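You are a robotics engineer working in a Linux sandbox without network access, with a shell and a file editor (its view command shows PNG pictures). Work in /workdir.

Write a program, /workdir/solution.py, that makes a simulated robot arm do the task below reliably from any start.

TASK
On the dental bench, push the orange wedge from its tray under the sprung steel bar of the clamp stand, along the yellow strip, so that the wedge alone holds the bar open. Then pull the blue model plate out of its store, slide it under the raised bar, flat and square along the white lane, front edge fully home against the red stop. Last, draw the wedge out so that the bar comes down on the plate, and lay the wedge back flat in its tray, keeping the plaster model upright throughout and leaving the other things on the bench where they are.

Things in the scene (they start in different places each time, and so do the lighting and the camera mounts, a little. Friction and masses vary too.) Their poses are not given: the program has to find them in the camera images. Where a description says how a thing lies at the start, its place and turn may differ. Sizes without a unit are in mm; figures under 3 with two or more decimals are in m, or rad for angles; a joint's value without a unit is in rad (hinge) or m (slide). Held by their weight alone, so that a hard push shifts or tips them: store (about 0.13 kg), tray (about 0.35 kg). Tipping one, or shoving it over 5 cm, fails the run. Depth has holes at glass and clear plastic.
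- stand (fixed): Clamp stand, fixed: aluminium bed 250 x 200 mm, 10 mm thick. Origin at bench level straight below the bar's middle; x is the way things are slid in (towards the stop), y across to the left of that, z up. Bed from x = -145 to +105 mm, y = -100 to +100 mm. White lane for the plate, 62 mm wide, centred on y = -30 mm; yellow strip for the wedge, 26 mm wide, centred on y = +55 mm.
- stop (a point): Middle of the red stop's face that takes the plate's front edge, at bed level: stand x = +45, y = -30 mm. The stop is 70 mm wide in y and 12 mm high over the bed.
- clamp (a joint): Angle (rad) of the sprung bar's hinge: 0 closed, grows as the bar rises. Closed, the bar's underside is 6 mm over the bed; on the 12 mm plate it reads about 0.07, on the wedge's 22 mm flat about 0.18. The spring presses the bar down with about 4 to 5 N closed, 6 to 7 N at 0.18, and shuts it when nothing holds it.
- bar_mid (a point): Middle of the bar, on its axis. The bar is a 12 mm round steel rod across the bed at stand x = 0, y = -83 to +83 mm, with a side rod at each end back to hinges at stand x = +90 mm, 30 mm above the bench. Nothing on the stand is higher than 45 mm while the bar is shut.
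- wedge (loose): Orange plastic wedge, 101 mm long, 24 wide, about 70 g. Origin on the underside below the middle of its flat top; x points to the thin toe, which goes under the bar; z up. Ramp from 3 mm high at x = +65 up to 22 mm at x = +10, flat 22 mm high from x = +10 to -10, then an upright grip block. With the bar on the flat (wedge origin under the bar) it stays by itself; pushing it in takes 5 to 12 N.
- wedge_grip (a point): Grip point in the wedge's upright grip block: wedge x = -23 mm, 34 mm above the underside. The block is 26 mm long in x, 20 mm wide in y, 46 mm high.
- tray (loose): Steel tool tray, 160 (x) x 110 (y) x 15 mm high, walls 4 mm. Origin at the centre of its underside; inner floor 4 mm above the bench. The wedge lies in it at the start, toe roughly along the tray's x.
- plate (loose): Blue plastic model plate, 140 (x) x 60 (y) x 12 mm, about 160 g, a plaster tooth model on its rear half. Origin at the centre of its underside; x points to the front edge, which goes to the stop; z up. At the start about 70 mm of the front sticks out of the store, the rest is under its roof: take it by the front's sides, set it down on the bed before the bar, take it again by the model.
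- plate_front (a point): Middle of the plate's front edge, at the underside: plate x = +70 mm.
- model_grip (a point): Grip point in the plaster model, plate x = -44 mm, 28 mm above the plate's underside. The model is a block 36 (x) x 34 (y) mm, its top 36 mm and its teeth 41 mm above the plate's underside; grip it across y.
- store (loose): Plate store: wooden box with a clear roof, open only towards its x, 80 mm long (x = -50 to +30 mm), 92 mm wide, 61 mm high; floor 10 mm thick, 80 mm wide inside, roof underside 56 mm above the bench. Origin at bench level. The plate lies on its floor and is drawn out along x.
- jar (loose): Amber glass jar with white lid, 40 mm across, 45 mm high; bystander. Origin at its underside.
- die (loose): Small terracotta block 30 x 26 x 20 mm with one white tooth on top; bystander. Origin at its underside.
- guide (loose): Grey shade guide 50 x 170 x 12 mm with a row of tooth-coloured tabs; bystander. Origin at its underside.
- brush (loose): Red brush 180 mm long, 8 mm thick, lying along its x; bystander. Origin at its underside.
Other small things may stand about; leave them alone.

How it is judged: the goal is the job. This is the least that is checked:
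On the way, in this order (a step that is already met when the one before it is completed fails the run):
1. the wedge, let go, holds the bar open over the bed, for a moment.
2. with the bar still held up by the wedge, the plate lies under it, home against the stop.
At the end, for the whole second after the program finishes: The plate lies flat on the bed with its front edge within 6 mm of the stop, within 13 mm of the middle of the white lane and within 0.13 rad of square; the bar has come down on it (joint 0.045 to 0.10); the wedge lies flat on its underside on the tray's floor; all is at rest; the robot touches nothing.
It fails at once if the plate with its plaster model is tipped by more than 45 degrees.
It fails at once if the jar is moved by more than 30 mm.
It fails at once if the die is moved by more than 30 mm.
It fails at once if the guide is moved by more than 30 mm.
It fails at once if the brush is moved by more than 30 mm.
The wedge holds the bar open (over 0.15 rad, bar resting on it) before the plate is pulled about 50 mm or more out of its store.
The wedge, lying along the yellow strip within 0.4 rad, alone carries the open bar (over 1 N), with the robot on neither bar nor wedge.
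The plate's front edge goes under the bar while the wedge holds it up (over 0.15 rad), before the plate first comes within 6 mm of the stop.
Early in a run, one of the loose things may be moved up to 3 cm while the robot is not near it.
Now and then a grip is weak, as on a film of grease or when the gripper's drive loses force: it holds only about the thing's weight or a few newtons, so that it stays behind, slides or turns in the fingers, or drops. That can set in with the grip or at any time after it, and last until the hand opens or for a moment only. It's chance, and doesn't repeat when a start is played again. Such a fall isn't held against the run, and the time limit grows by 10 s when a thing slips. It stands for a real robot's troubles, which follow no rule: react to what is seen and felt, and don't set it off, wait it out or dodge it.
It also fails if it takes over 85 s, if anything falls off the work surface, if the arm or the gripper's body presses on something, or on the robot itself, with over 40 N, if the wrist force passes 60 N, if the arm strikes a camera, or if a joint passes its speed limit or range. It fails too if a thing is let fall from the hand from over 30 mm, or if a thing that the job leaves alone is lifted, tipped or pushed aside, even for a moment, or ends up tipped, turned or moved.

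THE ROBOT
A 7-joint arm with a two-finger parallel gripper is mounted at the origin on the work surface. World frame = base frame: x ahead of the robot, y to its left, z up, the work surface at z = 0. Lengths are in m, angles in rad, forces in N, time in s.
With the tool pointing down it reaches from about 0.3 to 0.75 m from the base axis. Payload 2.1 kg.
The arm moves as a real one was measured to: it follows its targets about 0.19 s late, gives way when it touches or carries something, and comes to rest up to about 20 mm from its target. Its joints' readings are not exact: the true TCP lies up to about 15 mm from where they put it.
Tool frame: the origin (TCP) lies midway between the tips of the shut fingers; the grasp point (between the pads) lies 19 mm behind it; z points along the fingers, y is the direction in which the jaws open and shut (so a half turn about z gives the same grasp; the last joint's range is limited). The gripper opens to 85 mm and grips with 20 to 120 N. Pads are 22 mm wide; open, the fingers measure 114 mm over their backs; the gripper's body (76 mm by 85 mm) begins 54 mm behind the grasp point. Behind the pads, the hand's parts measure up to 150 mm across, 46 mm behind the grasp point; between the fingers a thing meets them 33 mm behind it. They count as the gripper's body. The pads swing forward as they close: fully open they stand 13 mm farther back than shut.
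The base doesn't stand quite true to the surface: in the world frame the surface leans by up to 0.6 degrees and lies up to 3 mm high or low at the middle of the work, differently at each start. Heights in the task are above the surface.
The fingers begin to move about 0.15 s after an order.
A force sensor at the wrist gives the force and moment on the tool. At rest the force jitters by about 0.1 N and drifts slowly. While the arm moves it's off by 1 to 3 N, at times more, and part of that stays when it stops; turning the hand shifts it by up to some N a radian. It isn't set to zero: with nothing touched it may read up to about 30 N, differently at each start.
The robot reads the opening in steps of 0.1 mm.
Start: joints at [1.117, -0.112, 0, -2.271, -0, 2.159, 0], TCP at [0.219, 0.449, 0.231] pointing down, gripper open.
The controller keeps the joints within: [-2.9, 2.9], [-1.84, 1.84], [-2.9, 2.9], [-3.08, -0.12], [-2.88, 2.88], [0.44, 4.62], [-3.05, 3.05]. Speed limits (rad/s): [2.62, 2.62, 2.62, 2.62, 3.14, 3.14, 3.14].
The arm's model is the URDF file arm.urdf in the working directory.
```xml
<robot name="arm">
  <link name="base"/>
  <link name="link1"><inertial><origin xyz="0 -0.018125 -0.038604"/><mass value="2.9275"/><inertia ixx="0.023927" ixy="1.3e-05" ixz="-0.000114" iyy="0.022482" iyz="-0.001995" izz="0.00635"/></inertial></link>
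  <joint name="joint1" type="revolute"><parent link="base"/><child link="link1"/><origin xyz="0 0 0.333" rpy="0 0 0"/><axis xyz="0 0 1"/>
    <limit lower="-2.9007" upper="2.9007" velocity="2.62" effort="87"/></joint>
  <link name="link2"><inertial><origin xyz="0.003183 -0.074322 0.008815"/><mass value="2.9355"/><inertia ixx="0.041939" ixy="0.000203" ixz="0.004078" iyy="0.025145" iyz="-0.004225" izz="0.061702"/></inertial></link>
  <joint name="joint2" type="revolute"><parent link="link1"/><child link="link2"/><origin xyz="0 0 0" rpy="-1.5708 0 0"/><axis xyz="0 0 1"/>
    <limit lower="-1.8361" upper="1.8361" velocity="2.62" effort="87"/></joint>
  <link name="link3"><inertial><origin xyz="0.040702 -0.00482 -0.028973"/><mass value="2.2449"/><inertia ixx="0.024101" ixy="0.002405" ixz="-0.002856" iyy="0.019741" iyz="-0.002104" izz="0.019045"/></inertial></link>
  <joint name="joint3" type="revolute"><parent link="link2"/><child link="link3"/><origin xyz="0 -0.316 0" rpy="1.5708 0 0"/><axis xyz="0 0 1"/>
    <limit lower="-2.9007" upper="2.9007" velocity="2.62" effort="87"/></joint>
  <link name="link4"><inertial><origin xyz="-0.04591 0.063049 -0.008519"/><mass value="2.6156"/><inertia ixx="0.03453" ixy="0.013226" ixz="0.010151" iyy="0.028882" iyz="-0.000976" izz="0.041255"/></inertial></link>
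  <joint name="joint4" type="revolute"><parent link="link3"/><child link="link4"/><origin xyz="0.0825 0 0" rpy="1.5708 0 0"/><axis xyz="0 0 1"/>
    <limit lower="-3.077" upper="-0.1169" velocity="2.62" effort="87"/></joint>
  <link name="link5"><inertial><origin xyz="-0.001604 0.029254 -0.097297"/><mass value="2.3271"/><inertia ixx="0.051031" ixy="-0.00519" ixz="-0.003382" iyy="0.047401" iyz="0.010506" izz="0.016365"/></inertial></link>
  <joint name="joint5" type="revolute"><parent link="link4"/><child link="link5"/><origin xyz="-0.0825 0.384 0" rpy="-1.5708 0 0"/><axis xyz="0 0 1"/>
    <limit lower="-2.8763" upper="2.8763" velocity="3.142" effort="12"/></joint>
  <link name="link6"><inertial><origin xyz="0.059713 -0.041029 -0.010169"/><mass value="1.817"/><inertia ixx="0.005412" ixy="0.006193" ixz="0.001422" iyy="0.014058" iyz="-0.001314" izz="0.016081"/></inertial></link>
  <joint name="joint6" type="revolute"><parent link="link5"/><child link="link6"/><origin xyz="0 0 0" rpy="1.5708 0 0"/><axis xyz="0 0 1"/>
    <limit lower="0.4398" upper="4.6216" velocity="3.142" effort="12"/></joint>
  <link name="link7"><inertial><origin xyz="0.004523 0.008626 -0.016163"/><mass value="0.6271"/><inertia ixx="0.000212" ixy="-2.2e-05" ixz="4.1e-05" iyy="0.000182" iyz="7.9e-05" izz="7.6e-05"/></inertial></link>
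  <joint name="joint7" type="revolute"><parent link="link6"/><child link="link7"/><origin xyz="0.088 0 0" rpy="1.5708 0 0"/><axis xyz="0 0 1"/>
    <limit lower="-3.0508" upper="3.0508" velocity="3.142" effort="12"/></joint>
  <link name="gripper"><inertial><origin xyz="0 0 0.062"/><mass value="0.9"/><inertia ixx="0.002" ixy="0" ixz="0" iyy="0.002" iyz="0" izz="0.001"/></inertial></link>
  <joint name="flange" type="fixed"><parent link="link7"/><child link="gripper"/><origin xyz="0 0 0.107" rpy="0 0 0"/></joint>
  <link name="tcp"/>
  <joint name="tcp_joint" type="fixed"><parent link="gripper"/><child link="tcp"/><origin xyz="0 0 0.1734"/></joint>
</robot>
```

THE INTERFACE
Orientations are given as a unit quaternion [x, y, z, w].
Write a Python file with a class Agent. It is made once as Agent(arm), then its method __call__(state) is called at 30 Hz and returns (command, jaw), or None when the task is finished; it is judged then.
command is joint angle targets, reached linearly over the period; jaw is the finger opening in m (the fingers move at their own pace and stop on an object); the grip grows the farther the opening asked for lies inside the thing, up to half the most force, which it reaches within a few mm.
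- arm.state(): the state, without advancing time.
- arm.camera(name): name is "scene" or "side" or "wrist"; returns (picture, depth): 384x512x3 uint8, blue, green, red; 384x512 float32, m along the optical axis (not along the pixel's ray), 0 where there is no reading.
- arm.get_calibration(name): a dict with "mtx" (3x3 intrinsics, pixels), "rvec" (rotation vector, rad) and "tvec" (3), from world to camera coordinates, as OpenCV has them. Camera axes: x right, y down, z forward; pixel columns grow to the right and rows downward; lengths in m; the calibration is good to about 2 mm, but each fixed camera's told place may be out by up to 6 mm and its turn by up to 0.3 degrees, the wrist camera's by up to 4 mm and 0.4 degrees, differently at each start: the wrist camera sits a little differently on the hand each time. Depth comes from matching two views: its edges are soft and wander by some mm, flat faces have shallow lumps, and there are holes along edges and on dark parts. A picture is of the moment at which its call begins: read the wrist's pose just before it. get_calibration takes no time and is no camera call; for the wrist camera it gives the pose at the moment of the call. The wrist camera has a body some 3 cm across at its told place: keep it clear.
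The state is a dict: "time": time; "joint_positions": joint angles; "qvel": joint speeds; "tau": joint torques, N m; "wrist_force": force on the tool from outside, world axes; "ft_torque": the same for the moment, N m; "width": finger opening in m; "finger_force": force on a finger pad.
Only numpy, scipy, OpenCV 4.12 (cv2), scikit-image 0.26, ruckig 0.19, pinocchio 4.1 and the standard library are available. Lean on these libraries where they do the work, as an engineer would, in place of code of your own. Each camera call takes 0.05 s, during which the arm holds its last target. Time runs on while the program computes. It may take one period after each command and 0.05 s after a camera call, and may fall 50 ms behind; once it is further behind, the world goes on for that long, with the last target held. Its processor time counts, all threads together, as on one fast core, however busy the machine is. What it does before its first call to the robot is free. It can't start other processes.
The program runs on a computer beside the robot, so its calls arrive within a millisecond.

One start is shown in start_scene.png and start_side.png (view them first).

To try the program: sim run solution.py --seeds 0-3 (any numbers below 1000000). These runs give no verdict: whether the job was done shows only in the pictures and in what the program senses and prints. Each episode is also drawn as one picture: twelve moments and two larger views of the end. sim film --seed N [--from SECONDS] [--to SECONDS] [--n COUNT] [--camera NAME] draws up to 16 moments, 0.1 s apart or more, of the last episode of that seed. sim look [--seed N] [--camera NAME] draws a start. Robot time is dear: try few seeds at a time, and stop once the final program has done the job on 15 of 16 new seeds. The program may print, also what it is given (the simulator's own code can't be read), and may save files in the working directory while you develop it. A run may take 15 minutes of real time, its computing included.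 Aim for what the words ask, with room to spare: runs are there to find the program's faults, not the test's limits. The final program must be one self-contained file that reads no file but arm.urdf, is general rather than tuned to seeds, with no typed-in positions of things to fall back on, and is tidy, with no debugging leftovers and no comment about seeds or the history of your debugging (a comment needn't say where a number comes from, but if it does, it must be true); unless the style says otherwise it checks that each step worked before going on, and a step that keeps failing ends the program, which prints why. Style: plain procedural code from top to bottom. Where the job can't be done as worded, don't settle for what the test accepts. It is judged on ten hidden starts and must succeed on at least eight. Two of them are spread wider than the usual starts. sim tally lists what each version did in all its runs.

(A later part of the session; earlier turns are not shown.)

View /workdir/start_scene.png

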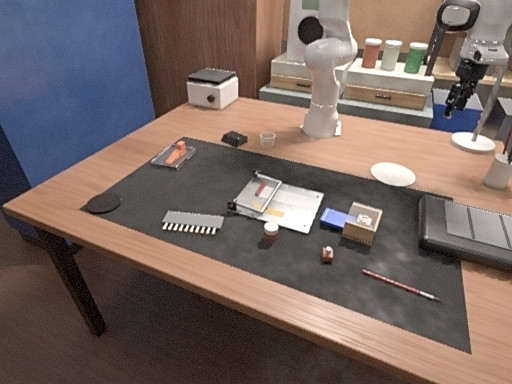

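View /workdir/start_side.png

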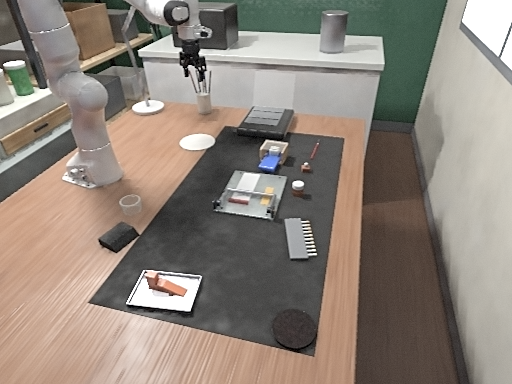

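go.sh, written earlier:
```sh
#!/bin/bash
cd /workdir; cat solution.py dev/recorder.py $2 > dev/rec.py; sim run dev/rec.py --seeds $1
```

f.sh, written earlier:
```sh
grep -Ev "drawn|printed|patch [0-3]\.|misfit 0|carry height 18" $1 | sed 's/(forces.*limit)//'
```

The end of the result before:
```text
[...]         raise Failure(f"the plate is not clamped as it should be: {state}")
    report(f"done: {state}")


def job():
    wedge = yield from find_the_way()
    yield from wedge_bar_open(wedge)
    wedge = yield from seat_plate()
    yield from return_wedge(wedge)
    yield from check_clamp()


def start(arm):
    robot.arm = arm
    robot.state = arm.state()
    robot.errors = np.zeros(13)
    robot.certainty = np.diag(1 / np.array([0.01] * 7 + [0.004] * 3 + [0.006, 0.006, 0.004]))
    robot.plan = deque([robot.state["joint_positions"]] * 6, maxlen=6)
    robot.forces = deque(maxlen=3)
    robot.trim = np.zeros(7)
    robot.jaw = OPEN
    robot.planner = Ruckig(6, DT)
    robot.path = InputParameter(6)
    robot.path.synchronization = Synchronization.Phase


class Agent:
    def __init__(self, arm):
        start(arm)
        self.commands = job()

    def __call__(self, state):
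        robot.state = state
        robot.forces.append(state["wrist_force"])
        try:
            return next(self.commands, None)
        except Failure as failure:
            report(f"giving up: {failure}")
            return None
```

```bash
cd /workdir && cat dev/ed.py dev/go.sh dev/injB.py dev/recorder.py dev/f.sh; cat dev/all.py; sim tally | tail -30
```

```text
s=open('solution.py').read()
def rep(a,b):
    global s
    assert a in s,a
    s=s.replace(a,b)
def between(a,b,new):
    global s
    i=s.index(a);j=s.index(b,i);s=s[:i]+new+s[j:]
def save():open('solution.py','w').write(s)
#!/bin/bash
cd /workdir; cat solution.py dev/recorder.py $2 > dev/rec.py; sim run dev/rec.py --seeds $1

# slacken grip number N, D seconds after it closed, for L seconds (or until the hand opens)
_CASES = [(1, 1.7, 99, .00005), (2, 3.2, 99, .0001), (4, 3.5, 0.25, .00002), (2, 1.3, 99, .0001)]
_I = SimpleNamespace(n=0, t=None, on=False, case=None)
_call = Agent.__call__
def _wrapped(s, st):
    if _I.on and st['width'] > robot.jaw + .005: st = dict(st, finger_force=59.0)
    return _call(s, st)
Agent.__call__ = _wrapped
def _inject(st, r):
    if _I.case is None:
        n = len([f for f in _os.listdir('data') if f.startswith('inj')])
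        while True:
            try: open('data/inj%d' % n, 'x'); break
            except FileExistsError: n += 1
        _I.case = _CASES[n % len(_CASES)]; print('case', _I.case)
    N, D, L, inside = _I.case
    closed = min(abs(r[1] - w) for w in (.01, .05, .024)) < 1e-6
    if closed and _I.t is None: _I.n += 1; _I.t = st['time']
    if not closed: _I.t = None
    _I.on = closed and _I.n == N and D < st['time'] - _I.t < D + L and not getattr(_I, 'gone', False)
    return (r[0], r[1] + .01 - inside) if _I.on else r


# ---- development recorder
import pickle as _pk, os as _os, time as _tm
_Agent = Agent
class _Arm:
    def __init__(s, arm, f): s.a = arm; s.f = f; s.state = arm.state; s.get_calibration = arm.get_calibration
    def camera(s, n):
        st = s.a.state(); c = s.a.get_calibration(n); r = s.a.camera(n)
        _pk.dump(('pic', n, st, c, r[0], r[1], robot.errors), s.f); return r
class Agent:
    def __init__(s, arm):
        n = len([f for f in _os.listdir('data') if f.startswith('r_')])
        while True:
            try: s.f = open('data/r_%03d.pkl' % n, 'xb'); break
            except FileExistsError: n += 1
        print('record', n); s.a = _Agent(_Arm(arm, s.f))
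    def __call__(s, st):
        r = s.a(st)
        if r is not None:
            r = _inject(st, r)
            _pk.dump(('tick', st, r[0], r[1], .7 * robot.plan[-5] + .3 * robot.plan[-6], robot.errors, robot.trim), s.f)
        s.f.flush(); return r
def _inject(st, r): return r
grep -Ev "drawn|printed|patch [0-3]\.|misfit 0|carry height 18" $1 | sed 's/(forces.*limit)//'
import sys,warnings;sys.path.insert(0,'dev');from replay import *
warnings.simplefilter('ignore')
from multiprocessing import Pool
def one(n):
  L=[];msg=[];S.report=lambda t:msg.append(t);out=[]
  T,P=load(n);S.start(Fake(P[1][1],{p[0]:p[2:5] for p in P[:3]}));b=S.survey();S.scene.stand=S.spot_stand(b);S.scene.stored=S.spot_plate(b);L.append('== %d survey %s %s %s'%(n,pv(S.scene.stand),pv(S.scene.stored),pv(S.spot_wedge(b,[]))))
  for w in views(n):
    t=w[1]['time'];wd=w[1]['width'];msg.clear();s=''
    if .055<wd<.062:s='held plate %s'%S.held_as_gripped(S.take_picture('wrist'),S.FRONT_GRIP)
    if wd<.025:
        p=S.take_picture('wrist');s='held wedge %s'%S.held_as_gripped(p,S.BLOCK_GRIP)
        if S.hand_now().translation[2]>.06:
            h=S.find_hand_on_wedge(p);s+=' %s'%(h and np.array(S.offset(h,S.BLOCK_GRIP.hand)).round(2))
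    if wd>.07:
        v=look();h=S.offset(S.hand_now(),S.scene.stand)
        if abs(h[0]+55)<20 and abs(h[1]-10)<20 and h[2]>140:S.scene.stand=S.find_stand(v,S.scene.stand);s+='stand '
        for f,nm in((S.find_wedge,'W'),(S.find_plate,'P')):
            try:s+=' %s%s'%(nm,np.array(S.offset(f(v),S.scene.stand)).round(2))
            except S.Failure as e:
                if 'not in sight' not in str(e):s+=' !!%s'%e
    L.append('%d %.1f %s %s'%(n,t,s,' '.join(m.replace('patch ','|') for m in msg)))
  return '\n'.join(L)
if __name__=='__main__':print('\n'.join(Pool(4).map(one,list(map(int,sys.argv[1:])))))
version 1, dev/p0.py: 9 runs, on seeds 0-8; peak wrist force 0 N, highest fall 0 mm, largest shift of a thing to be left alone 0 mm
version 2, dev/p1.py: 1 runs, on seeds 0; peak wrist force 1 N, highest fall 0 mm, largest shift of a thing to be left alone 0 mm
version 3, dev/rec.py: 1 runs, on seeds 0; peak wrist force 1 N, highest fall 0 mm, largest shift of a thing to be left alone 0 mm
version 4, dev/rec.py: 1 runs, on seeds 0; peak wrist force 6 N, highest fall 0 mm, largest shift of a thing to be left alone 0 mm
version 5, dev/rec.py: 1 runs, on seeds 0; peak wrist force 11 N, highest fall 1 mm, largest shift of a thing to be left alone 0 mm
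version 6, dev/rec.py: 4 runs, on seeds 5-8; peak wrist force 10 N, highest fall 6 mm, largest shift of a thing to be left alone 10 mm
version 7, dev/rec.py: 8 runs, on seeds 10-17; peak wrist force 11 N, highest fall 1 mm, largest shift of a thing to be left alone 19 mm
version 8, dev/rec.py: 8 runs, on seeds 10-17; peak wrist force 90 N, highest fall 0 mm, largest shift of a thing to be left alone 0 mm
version 9, dev/rec.py: 6 runs, on seeds 10,13,20-23; peak wrist force 9 N, highest fall 0 mm, largest shift of a thing to be left alone 0 mm
version 10, dev/rec.py: 3 runs, on seeds 30-32; peak wrist force 1 N, highest fall 0 mm, largest shift of a thing to be left alone 0 mm
version 11, dev/rec.py: 3 runs, on seeds 30-32; peak wrist force 5 N, highest fall 0 mm, largest shift of a thing to be left alone 0 mm
version 12, dev/rec.py: 4 runs, on seeds 33-36; peak wrist force 9 N, highest fall 0 mm, largest shift of a thing to be left alone 0 mm
The program as it stands hasn't run.
```

```bash
cd /workdir && sim tally --help 2>&1 | head; sim --help 2>&1 | head -30; ls -la . data | head -120
```

```text
usage: sim tally [-h] [program]

positional arguments:
  program

options:
  -h, --help  show this help message and exit
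usage: sim [-h] {run,look,film,tally} ...

positional arguments:
  {run,look,film,tally}

options:
  -h, --help            show this help message and exit
.:
total 3060
drwxr-xr-x  5 agent agent    4096 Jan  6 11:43 .
drwxr-xr-x 23 root  root     4096 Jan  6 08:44 ..
-rw-r--r--  1 agent agent   25063 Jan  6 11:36 all.txt
-rw-r--r--  1 agent agent    3548 Jan  1  1970 arm.urdf
drwxr-xr-x  2 agent agent    4096 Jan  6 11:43 data
drwxr-xr-x  2 agent agent    4096 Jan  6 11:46 dev
-rw-r--r--  1 agent agent    6367 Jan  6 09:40 log1.txt
-rw-r--r--  1 agent agent    9479 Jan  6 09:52 log2.txt
-rw-r--r--  1 agent agent    6918 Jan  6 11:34 log3.txt
-rw-r--r--  1 agent agent    1317 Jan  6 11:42 log4.txt
-rw-r--r--  1 agent agent    5387 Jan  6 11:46 log5.txt
-rw-r--r--  1 agent agent  634103 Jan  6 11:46 m.png
-rw-r--r--  1 agent agent 1751138 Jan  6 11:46 m2.png
drwxr-xr-x  2 agent agent    4096 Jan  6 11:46 pics
-rw-r--r--  1 agent agent   50790 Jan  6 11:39 solution.py
-rw-r--r--  1 agent agent  308406 Jan  1  1970 start_scene.png
-rw-r--r--  1 agent agent  286096 Jan  1  1970 start_side.png

data:
total 978368
drwxr-xr-x 2 agent agent     4096 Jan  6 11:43 .
drwxr-xr-x 5 agent agent     4096 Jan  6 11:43 ..
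-rw-r--r-- 1 agent agent        0 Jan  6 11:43 inj0
-rw-r--r-- 1 agent agent        0 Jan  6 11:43 inj1
-rw-r--r-- 1 agent agent        0 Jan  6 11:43 inj2
-rw-r--r-- 1 agent agent        0 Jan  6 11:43 inj3
-rw-r--r-- 1 agent agent  4130440 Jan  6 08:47 p0_0.pkl
-rw-r--r-- 1 agent agent  4130440 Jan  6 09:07 p0_1.pkl
-rw-r--r-- 1 agent agent  4130440 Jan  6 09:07 p0_2.pkl
-rw-r--r-- 1 agent agent  4130440 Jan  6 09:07 p0_3.pkl
-rw-r--r-- 1 agent agent  4130440 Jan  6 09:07 p0_4.pkl
-rw-r--r-- 1 agent agent  4130440 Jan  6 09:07 p0_5.pkl
-rw-r--r-- 1 agent agent  4130440 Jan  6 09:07 p0_6.pkl
-rw-r--r-- 1 agent agent  4130440 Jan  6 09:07 p0_7.pkl
-rw-r--r-- 1 agent agent  4130440 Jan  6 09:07 p0_8.pkl
-rw-r--r-- 1 agent agent 21186380 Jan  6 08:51 p1_0.pkl
-rw-r--r-- 1 agent agent  5576493 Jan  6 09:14 r_000.pkl
-rw-r--r-- 1 agent agent 11476134 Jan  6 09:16 r_001.pkl
-rw-r--r-- 1 agent agent 43223667 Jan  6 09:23 r_002.pkl
-rw-r--r-- 1 agent agent 35866592 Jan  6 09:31 r_003.pkl
-rw-r--r-- 1 agent agent 31608753 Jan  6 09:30 r_004.pkl
-rw-r--r-- 1 agent agent 34825499 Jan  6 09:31 r_005.pkl
-rw-r--r-- 1 agent agent 31586467 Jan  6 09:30 r_006.pkl
-rw-r--r-- 1 agent agent 23005957 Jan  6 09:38 r_007.pkl
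-rw-r--r-- 1 agent agent 24314483 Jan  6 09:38 r_008.pkl
-rw-r--r-- 1 agent agent 15372330 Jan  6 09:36 r_009.pkl
-rw-r--r-- 1 agent agent 31650286 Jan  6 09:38 r_010.pkl
-rw-r--r-- 1 agent agent 27142235 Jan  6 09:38 r_011.pkl
-rw-r--r-- 1 agent agent 38267871 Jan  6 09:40 r_012.pkl
-rw-r--r-- 1 agent agent 24306379 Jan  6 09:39 r_013.pkl
-rw-r--r-- 1 agent agent 24255729 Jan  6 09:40 r_014.pkl
-rw-r--r-- 1 agent agent  5638286 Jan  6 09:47 r_015.pkl
-rw-r--r-- 1 agent agent 31636103 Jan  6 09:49 r_016.pkl
-rw-r--r-- 1 agent agent 33392375 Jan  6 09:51 r_017.pkl
-rw-r--r-- 1 agent agent 27499825 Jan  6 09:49 r_018.pkl
-rw-r--r-- 1 agent agent 27505903 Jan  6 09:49 r_019.pkl
-rw-r--r-- 1 agent agent 27509955 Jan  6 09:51 r_020.pkl
-rw-r--r-- 1 agent agent 27496786 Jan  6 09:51 r_021.pkl
-rw-r--r-- 1 agent agent 27472474 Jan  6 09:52 r_022.pkl
-rw-r--r-- 1 agent agent 27496786 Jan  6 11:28 r_023.pkl
-rw-r--r-- 1 agent agent 19900639 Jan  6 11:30 r_024.pkl
-rw-r--r-- 1 agent agent 27607203 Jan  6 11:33 r_025.pkl
-rw-r--r-- 1 agent agent 27568709 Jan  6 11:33 r_026.pkl
-rw-r--r-- 1 agent agent 30406593 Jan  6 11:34 r_027.pkl
-rw-r--r-- 1 agent agent 27586943 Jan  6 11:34 r_028.pkl
-rw-r--r-- 1 agent agent  7038994 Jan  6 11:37 r_029.pkl
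-rw-r--r-- 1 agent agent  7031903 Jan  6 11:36 r_030.pkl
-rw-r--r-- 1 agent agent  7053176 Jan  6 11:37 r_031.pkl
-rw-r--r-- 1 agent agent 14744542 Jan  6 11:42 r_032.pkl
-rw-r--r-- 1 agent agent  7053176 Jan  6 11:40 r_033.pkl
-rw-r--r-- 1 agent agent 14658437 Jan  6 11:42 r_034.pkl
-rw-r--r-- 1 agent agent 30364047 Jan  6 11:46 r_035.pkl
-rw-r--r-- 1 agent agent 27553514 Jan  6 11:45 r_036.pkl
-rw-r--r-- 1 agent agent 27585930 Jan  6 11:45 r_037.pkl
-rw-r--r-- 1 agent agent 29051470 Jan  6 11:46 r_038.pkl
```

```bash
cd /workdir && cat log1.txt | cut -c1-220; ls pics; cat dev/replay.py dev/show.py
```

```text
seed 10: ran (9.32 s, 0.2 s of it while the program computed)
  peaks (forces smoothed over 0.04 s; joint_speed as a share of its limit): {'wrist_N': 1.24, 'joint_speed': 0.42}
  printed:
    record 9
      8.0 s  giving up: the wedge is not in sight
seed 11: ran (47.54 s, 0.81 s of it while the program computed)
  peaks (forces smoothed over 0.04 s; joint_speed as a share of its limit): {'wrist_N': 8.92, 'joint_speed': 0.58}
  printed:
    record 10
      9.3 s  in hand 0.0 0.5 0.02 60
     11.6 s  in hand -0.4 0.5 0.00 59
     16.5 s  wedge [2.3, -1.58, -0.14, -0.01, 0.0]
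     16.5 s  the wedge holds the bar open at 0.17 rad
     22.7 s  in hand 1.2 0.0 0.00 67
     22.7 s  carry height 42
     27.4 s  plate [-58.73, -0.36, -0.3, -0.0, 0.0]
     33.7 s  plate [0.15, 0.88, -0.09, 0.01, 0.0]
     33.7 s  the plate is home against the stop
     37.8 s  in hand -0.2 0.2 0.00 60
     38.7 s  in hand -0.2 0.4 0.00 60
     40.9 s  in hand -0.2 0.5 0.00 60
     43.9 s  wedge [-0.02, 0.32, -0.48, 0.02, 0.0]
     43.9 s  the wedge lies in its tray
     46.1 s  done: bar at 0.060 rad, plate -0.3 mm from the stop, 1.1 mm and 0.008 rad off the lane
seed 12: ran (34.62 s, 0.68 s of it while the program computed)
  peaks (forces smoothed over 0.04 s; joint_speed as a share of its limit): {'wrist_N': 7.81, 'joint_speed': 0.67}
  printed:
    record 7
      8.2 s  in hand -0.6 0.0 0.00 59
     10.1 s  in hand -0.8 0.0 0.00 59
     15.0 s  wedge [3.92, -1.03, -0.15, -0.01, 0.0]
     15.0 s  the wedge holds the bar open at 0.17 rad
     21.6 s  in hand 1.0 0.1 0.02 67
     21.6 s  carry height 18
     25.3 s  plate [-59.07, 0.35, -0.17, -0.01, 0.0]
     33.1 s  plate [0.51, 0.33, -0.09, 0.0, 0.0]
     33.1 s  the plate is home against the stop
     33.1 s  giving up: the wedge has fallen over 1.58 -0.34
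seed 13: ran (32.51 s, 0.79 s of it while the program computed)
  peaks (forces smoothed over 0.04 s; joint_speed as a share of its limit): {'wrist_N': 6.38, 'joint_speed': 0.78}
  printed:
    record 8
      8.2 s  in hand -21.1 16.3 1.36 59
      8.2 s  the grip has slipped by 27 mm and 1.36 rad
     11.8 s  wedge [435.9, -308.94, -6.17, 1.63, 0.0]
     15.0 s  in hand -21.0 16.8 1.36 59
     15.0 s  the grip has slipped by 27 mm and 1.36 rad
     18.4 s  wedge [441.08, -311.19, -6.19, 1.66, 0.0]
     21.6 s  in hand -21.0 16.4 1.38 58
     21.6 s  the grip has slipped by 27 mm and 1.38 rad
     24.6 s  wedge [441.3, -310.33, -6.25, 1.66, 0.0]
     28.1 s  in hand -21.4 15.8 1.38 58
     28.1 s  the grip has slipped by 27 mm and 1.38 rad
     31.1 s  wedge [441.81, -309.48, -6.41, 1.65, 0.0]
     31.1 s  giving up: the wedge could not be pushed under the bar
seed 14: ran (34.76 s, 0.54 s of it while the program computed)
  peaks (forces smoothed over 0.04 s; joint_speed as a share of its limit): {'wrist_N': 7.91, 'joint_speed': 0.7}
  printed:
    record 11
      8.3 s  in hand 0.3 -0.4 0.02 59
     10.1 s  in hand -0.1 -0.3 0.00 59
     15.5 s  wedge [3.2, -0.99, -0.22, 0.0, 0.0]
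     15.5 s  the wedge holds the bar open at 0.17 rad
     22.1 s  in hand 1.8 -0.1 0.00 67
     22.1 s  carry height 18
     26.2 s  plate [-58.13, -0.69, -0.22, -0.01, 0.0]
     33.3 s  plate [-0.77, 0.16, -0.16, 0.0, 0.0]
     33.3 s  the plate is home against the stop
     33.3 s  giving up: the wedge has fallen over 1.57 -0.34
seed 15: ran (38.53 s, 0.42 s of it while the program computed)
  peaks (forces smoothed over 0.04 s; joint_speed as a share of its limit): {'wrist_N': 6.2, 'joint_speed': 0.74}
  printed:
    record 12
      8.8 s  in hand 6.2 22.2 1.38 60
      8.8 s  the grip has slipped by 23 mm and 1.38 rad
     12.1 s  wedge [537.41, -6.3, -6.03, 2.11, 0.0]
     15.2 s  in hand 6.4 22.2 1.38 59
     15.2 s  the grip has slipped by 23 mm and 1.38 rad
     18.5 s  wedge [537.66, -6.95, -6.27, 2.08, 0.0]
     21.6 s  in hand -0.6 -0.6 0.00 59
     23.9 s  in hand -0.5 -0.6 0.00 59
     28.7 s  wedge [3.13, -0.6, 0.13, -0.02, 0.0]
     28.7 s  the wedge holds the bar open at 0.17 rad
     34.3 s  in hand 24.6 2.0 0.08 41
     34.3 s  the grip has slipped by 25 mm and 0.08 rad
     37.2 s  giving up: too little of the plate is in sight
seed 16: ran (31.83 s, 0.38 s of it while the program computed)
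  peaks (forces smoothed over 0.04 s; joint_speed as a share of its limit): {'wrist_N': 11.06, 'joint_speed': 0.67}
  printed:
    record 13
      8.3 s  in hand -23.4 16.6 1.38 59
      8.3 s  the grip has slipped by 29 mm and 1.38 rad
     11.8 s  wedge [268.81, -233.18, -5.9, 1.87, 0.0]
     15.0 s  in hand -23.2 16.4 1.38 59
     15.0 s  the grip has slipped by 28 mm and 1.38 rad
     17.9 s  wedge [268.74, -233.12, -5.94, 1.86, 0.0]
     21.0 s  in hand -22.4 16.5 1.38 59
     21.0 s  the grip has slipped by 28 mm and 1.38 rad
     24.3 s  wedge [268.68, -232.64, -6.12, 1.86, 0.0]
     27.4 s  in hand -23.8 16.1 1.38 31
     27.4 s  the grip has slipped by 29 mm and 1.38 rad
     30.4 s  wedge [269.08, -232.46, -6.11, 1.86, 0.0]
     30.4 s  giving up: the wedge could not be pushed under the bar
seed 17: ran (29.99 s, 0.21 s of it while the program computed)
  peaks (forces smoothed over 0.04 s; joint_speed as a share of its limit): {'wrist_N': 5.89, 'joint_speed': 0.77}
  printed:
    record 14
      7.8 s  in hand -18.5 16.4 1.38 59
      7.8 s  the grip has slipped by 25 mm and 1.38 rad
     10.7 s  wedge [322.09, -211.4, -6.51, 1.26, 0.0]
     13.8 s  in hand -18.3 16.7 1.38 59
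     13.8 s  the grip has slipped by 25 mm and 1.38 rad
     16.6 s  wedge [321.92, -211.64, -6.29, 1.25, 0.0]
     19.7 s  in hand -18.6 16.7 1.38 59
     19.7 s  the grip has slipped by 25 mm and 1.38 rad
     22.6 s  wedge [321.18, -211.97, -6.35, 1.24, 0.0]
     25.7 s  in hand -18.0 16.7 1.38 59
     25.7 s  the grip has slipped by 25 mm and 1.38 rad
     28.6 s  wedge [320.51, -211.99, -6.27, 1.24, 0.0]
     28.6 s  giving up: the wedge could not be pushed under the bar
seed 10 drawn, picture: /workdir/pics/film_25_10.png
seed 11 drawn, picture: /workdir/pics/film_25_11.png
seed 12 drawn, picture: /workdir/pics/film_25_12.png
seed 13 drawn, picture: /workdir/pics/film_25_13.png
seed 14 drawn, picture: /workdir/pics/film_25_14.png
seed 15 drawn, picture: /workdir/pics/film_25_15.png
seed 16 drawn, picture: /workdir/pics/film_25_16.png
seed 17 drawn, picture: /workdir/pics/film_25_17.png
8 run
film_11_0.png
film_12_0.png
film_13_0.png
film_17_5.png
film_17_6.png
film_17_7.png
film_17_8.png
film_25_10.png
film_25_11.png
film_25_12.png
film_25_13.png
film_25_14.png
film_25_15.png
film_25_16.png
film_25_17.png
film_2_0.png
film_33_10.png
film_33_11.png
film_33_12.png
film_33_13.png
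film_33_14.png
film_33_15.png
film_33_16.png
film_33_17.png
film_34_10.png
film_35_13.png
film_39_20.png
film_39_21.png
film_39_22.png
film_39_23.png
film_42_30.png
film_42_31.png
film_42_32.png
film_45_30.png
film_45_31.png
film_45_32.png
film_49_33.png
film_49_34.png
film_49_35.png
film_49_36.png
look_1.png
look_2.png
look_3.png
look_4.png
look_5.png
look_6.png
look_7.png
look_8.png
part_0_0.png
part_1_10.png
import sys;sys.path.insert(0,'dev');from show import *
def views(n):
    T,P=load(n);W=[p for p in P if p[0]=='wrist'];A=Fake(W[0][1],{'wrist':W[0][2:5]});S.start(A)
    p=S.take_picture('wrist');S.calibrate_mount(p);S.calibrate_arm(p)
    for w in W[1:]:
        A.st=w[1];A.p={'wrist':w[2:5]};S.robot.errors=w[5];S.robot.state=w[1];yield w
import sys;sys.path.insert(0,'dev');from off import *;from plot import plot
def load(n):
    f=open('data/r_%03d.pkl'%n,'rb');T=[];P=[]
    while True:
        try:r=pickle.load(f)
        except Exception:break
        (T if r[0]=='tick' else P).append(r[1:])
    return T,P
if __name__=='__main__':
    T,P=load(int(sys.argv[1]));a,b=map(float,sys.argv[2:4]) if len(sys.argv)>2 else (0,999)
    T=[x for x in T if a<=x[0]['time']<=b];P=[p for p in P if a<=p[1]['time']<=b and p[0]=='wrist']
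    t=np.array([x[0]['time'] for x in T]);H=[S.hand_pose(x[0]['joint_positions'],x[4]) for x in T];G=[S.hand_pose(x[3],x[4]) for x in T]
    E=np.array([h.rotation.T@(h.translation-g.translation)*1e3 for h,g in zip(H,G)]);R=np.array([S.pin.log3(g.rotation.T@h.rotation)*1e3 for h,g in zip(H,G)])
    F=np.array([h.rotation.T@x[0]['wrist_force'] for h,x in zip(H,T)])
    plot(t,[('err hand xyz mm',E.clip(-12,12)),('rot mrad',R.clip(-40,40)),('z',[h.translation[2]*1e3 for h in H]),('F hand',F-F[0]),('width,jaw,ff',[[x[0]['width']*1e3,x[2]*1e3,x[0]['finger_force']] for x in T]),('trim',[x[5] for x in T])])
    I=[]
    for p in P:
        im=p[3].copy();cv2.putText(im,'%.1f'%p[1]['time'],(5,20),0,.7,(0,255,255),2);I.append(im)
    while len(I)%4 or not I:I.append(np.zeros((384,512,3),'u1'))
    cv2.imwrite('m2.png',np.vstack([np.hstack(I[k:k+4]) for k in range(0,len(I),4)]))
```

View /workdir/pics/film_25_15.png

View /workdir/pics/film_25_11.png

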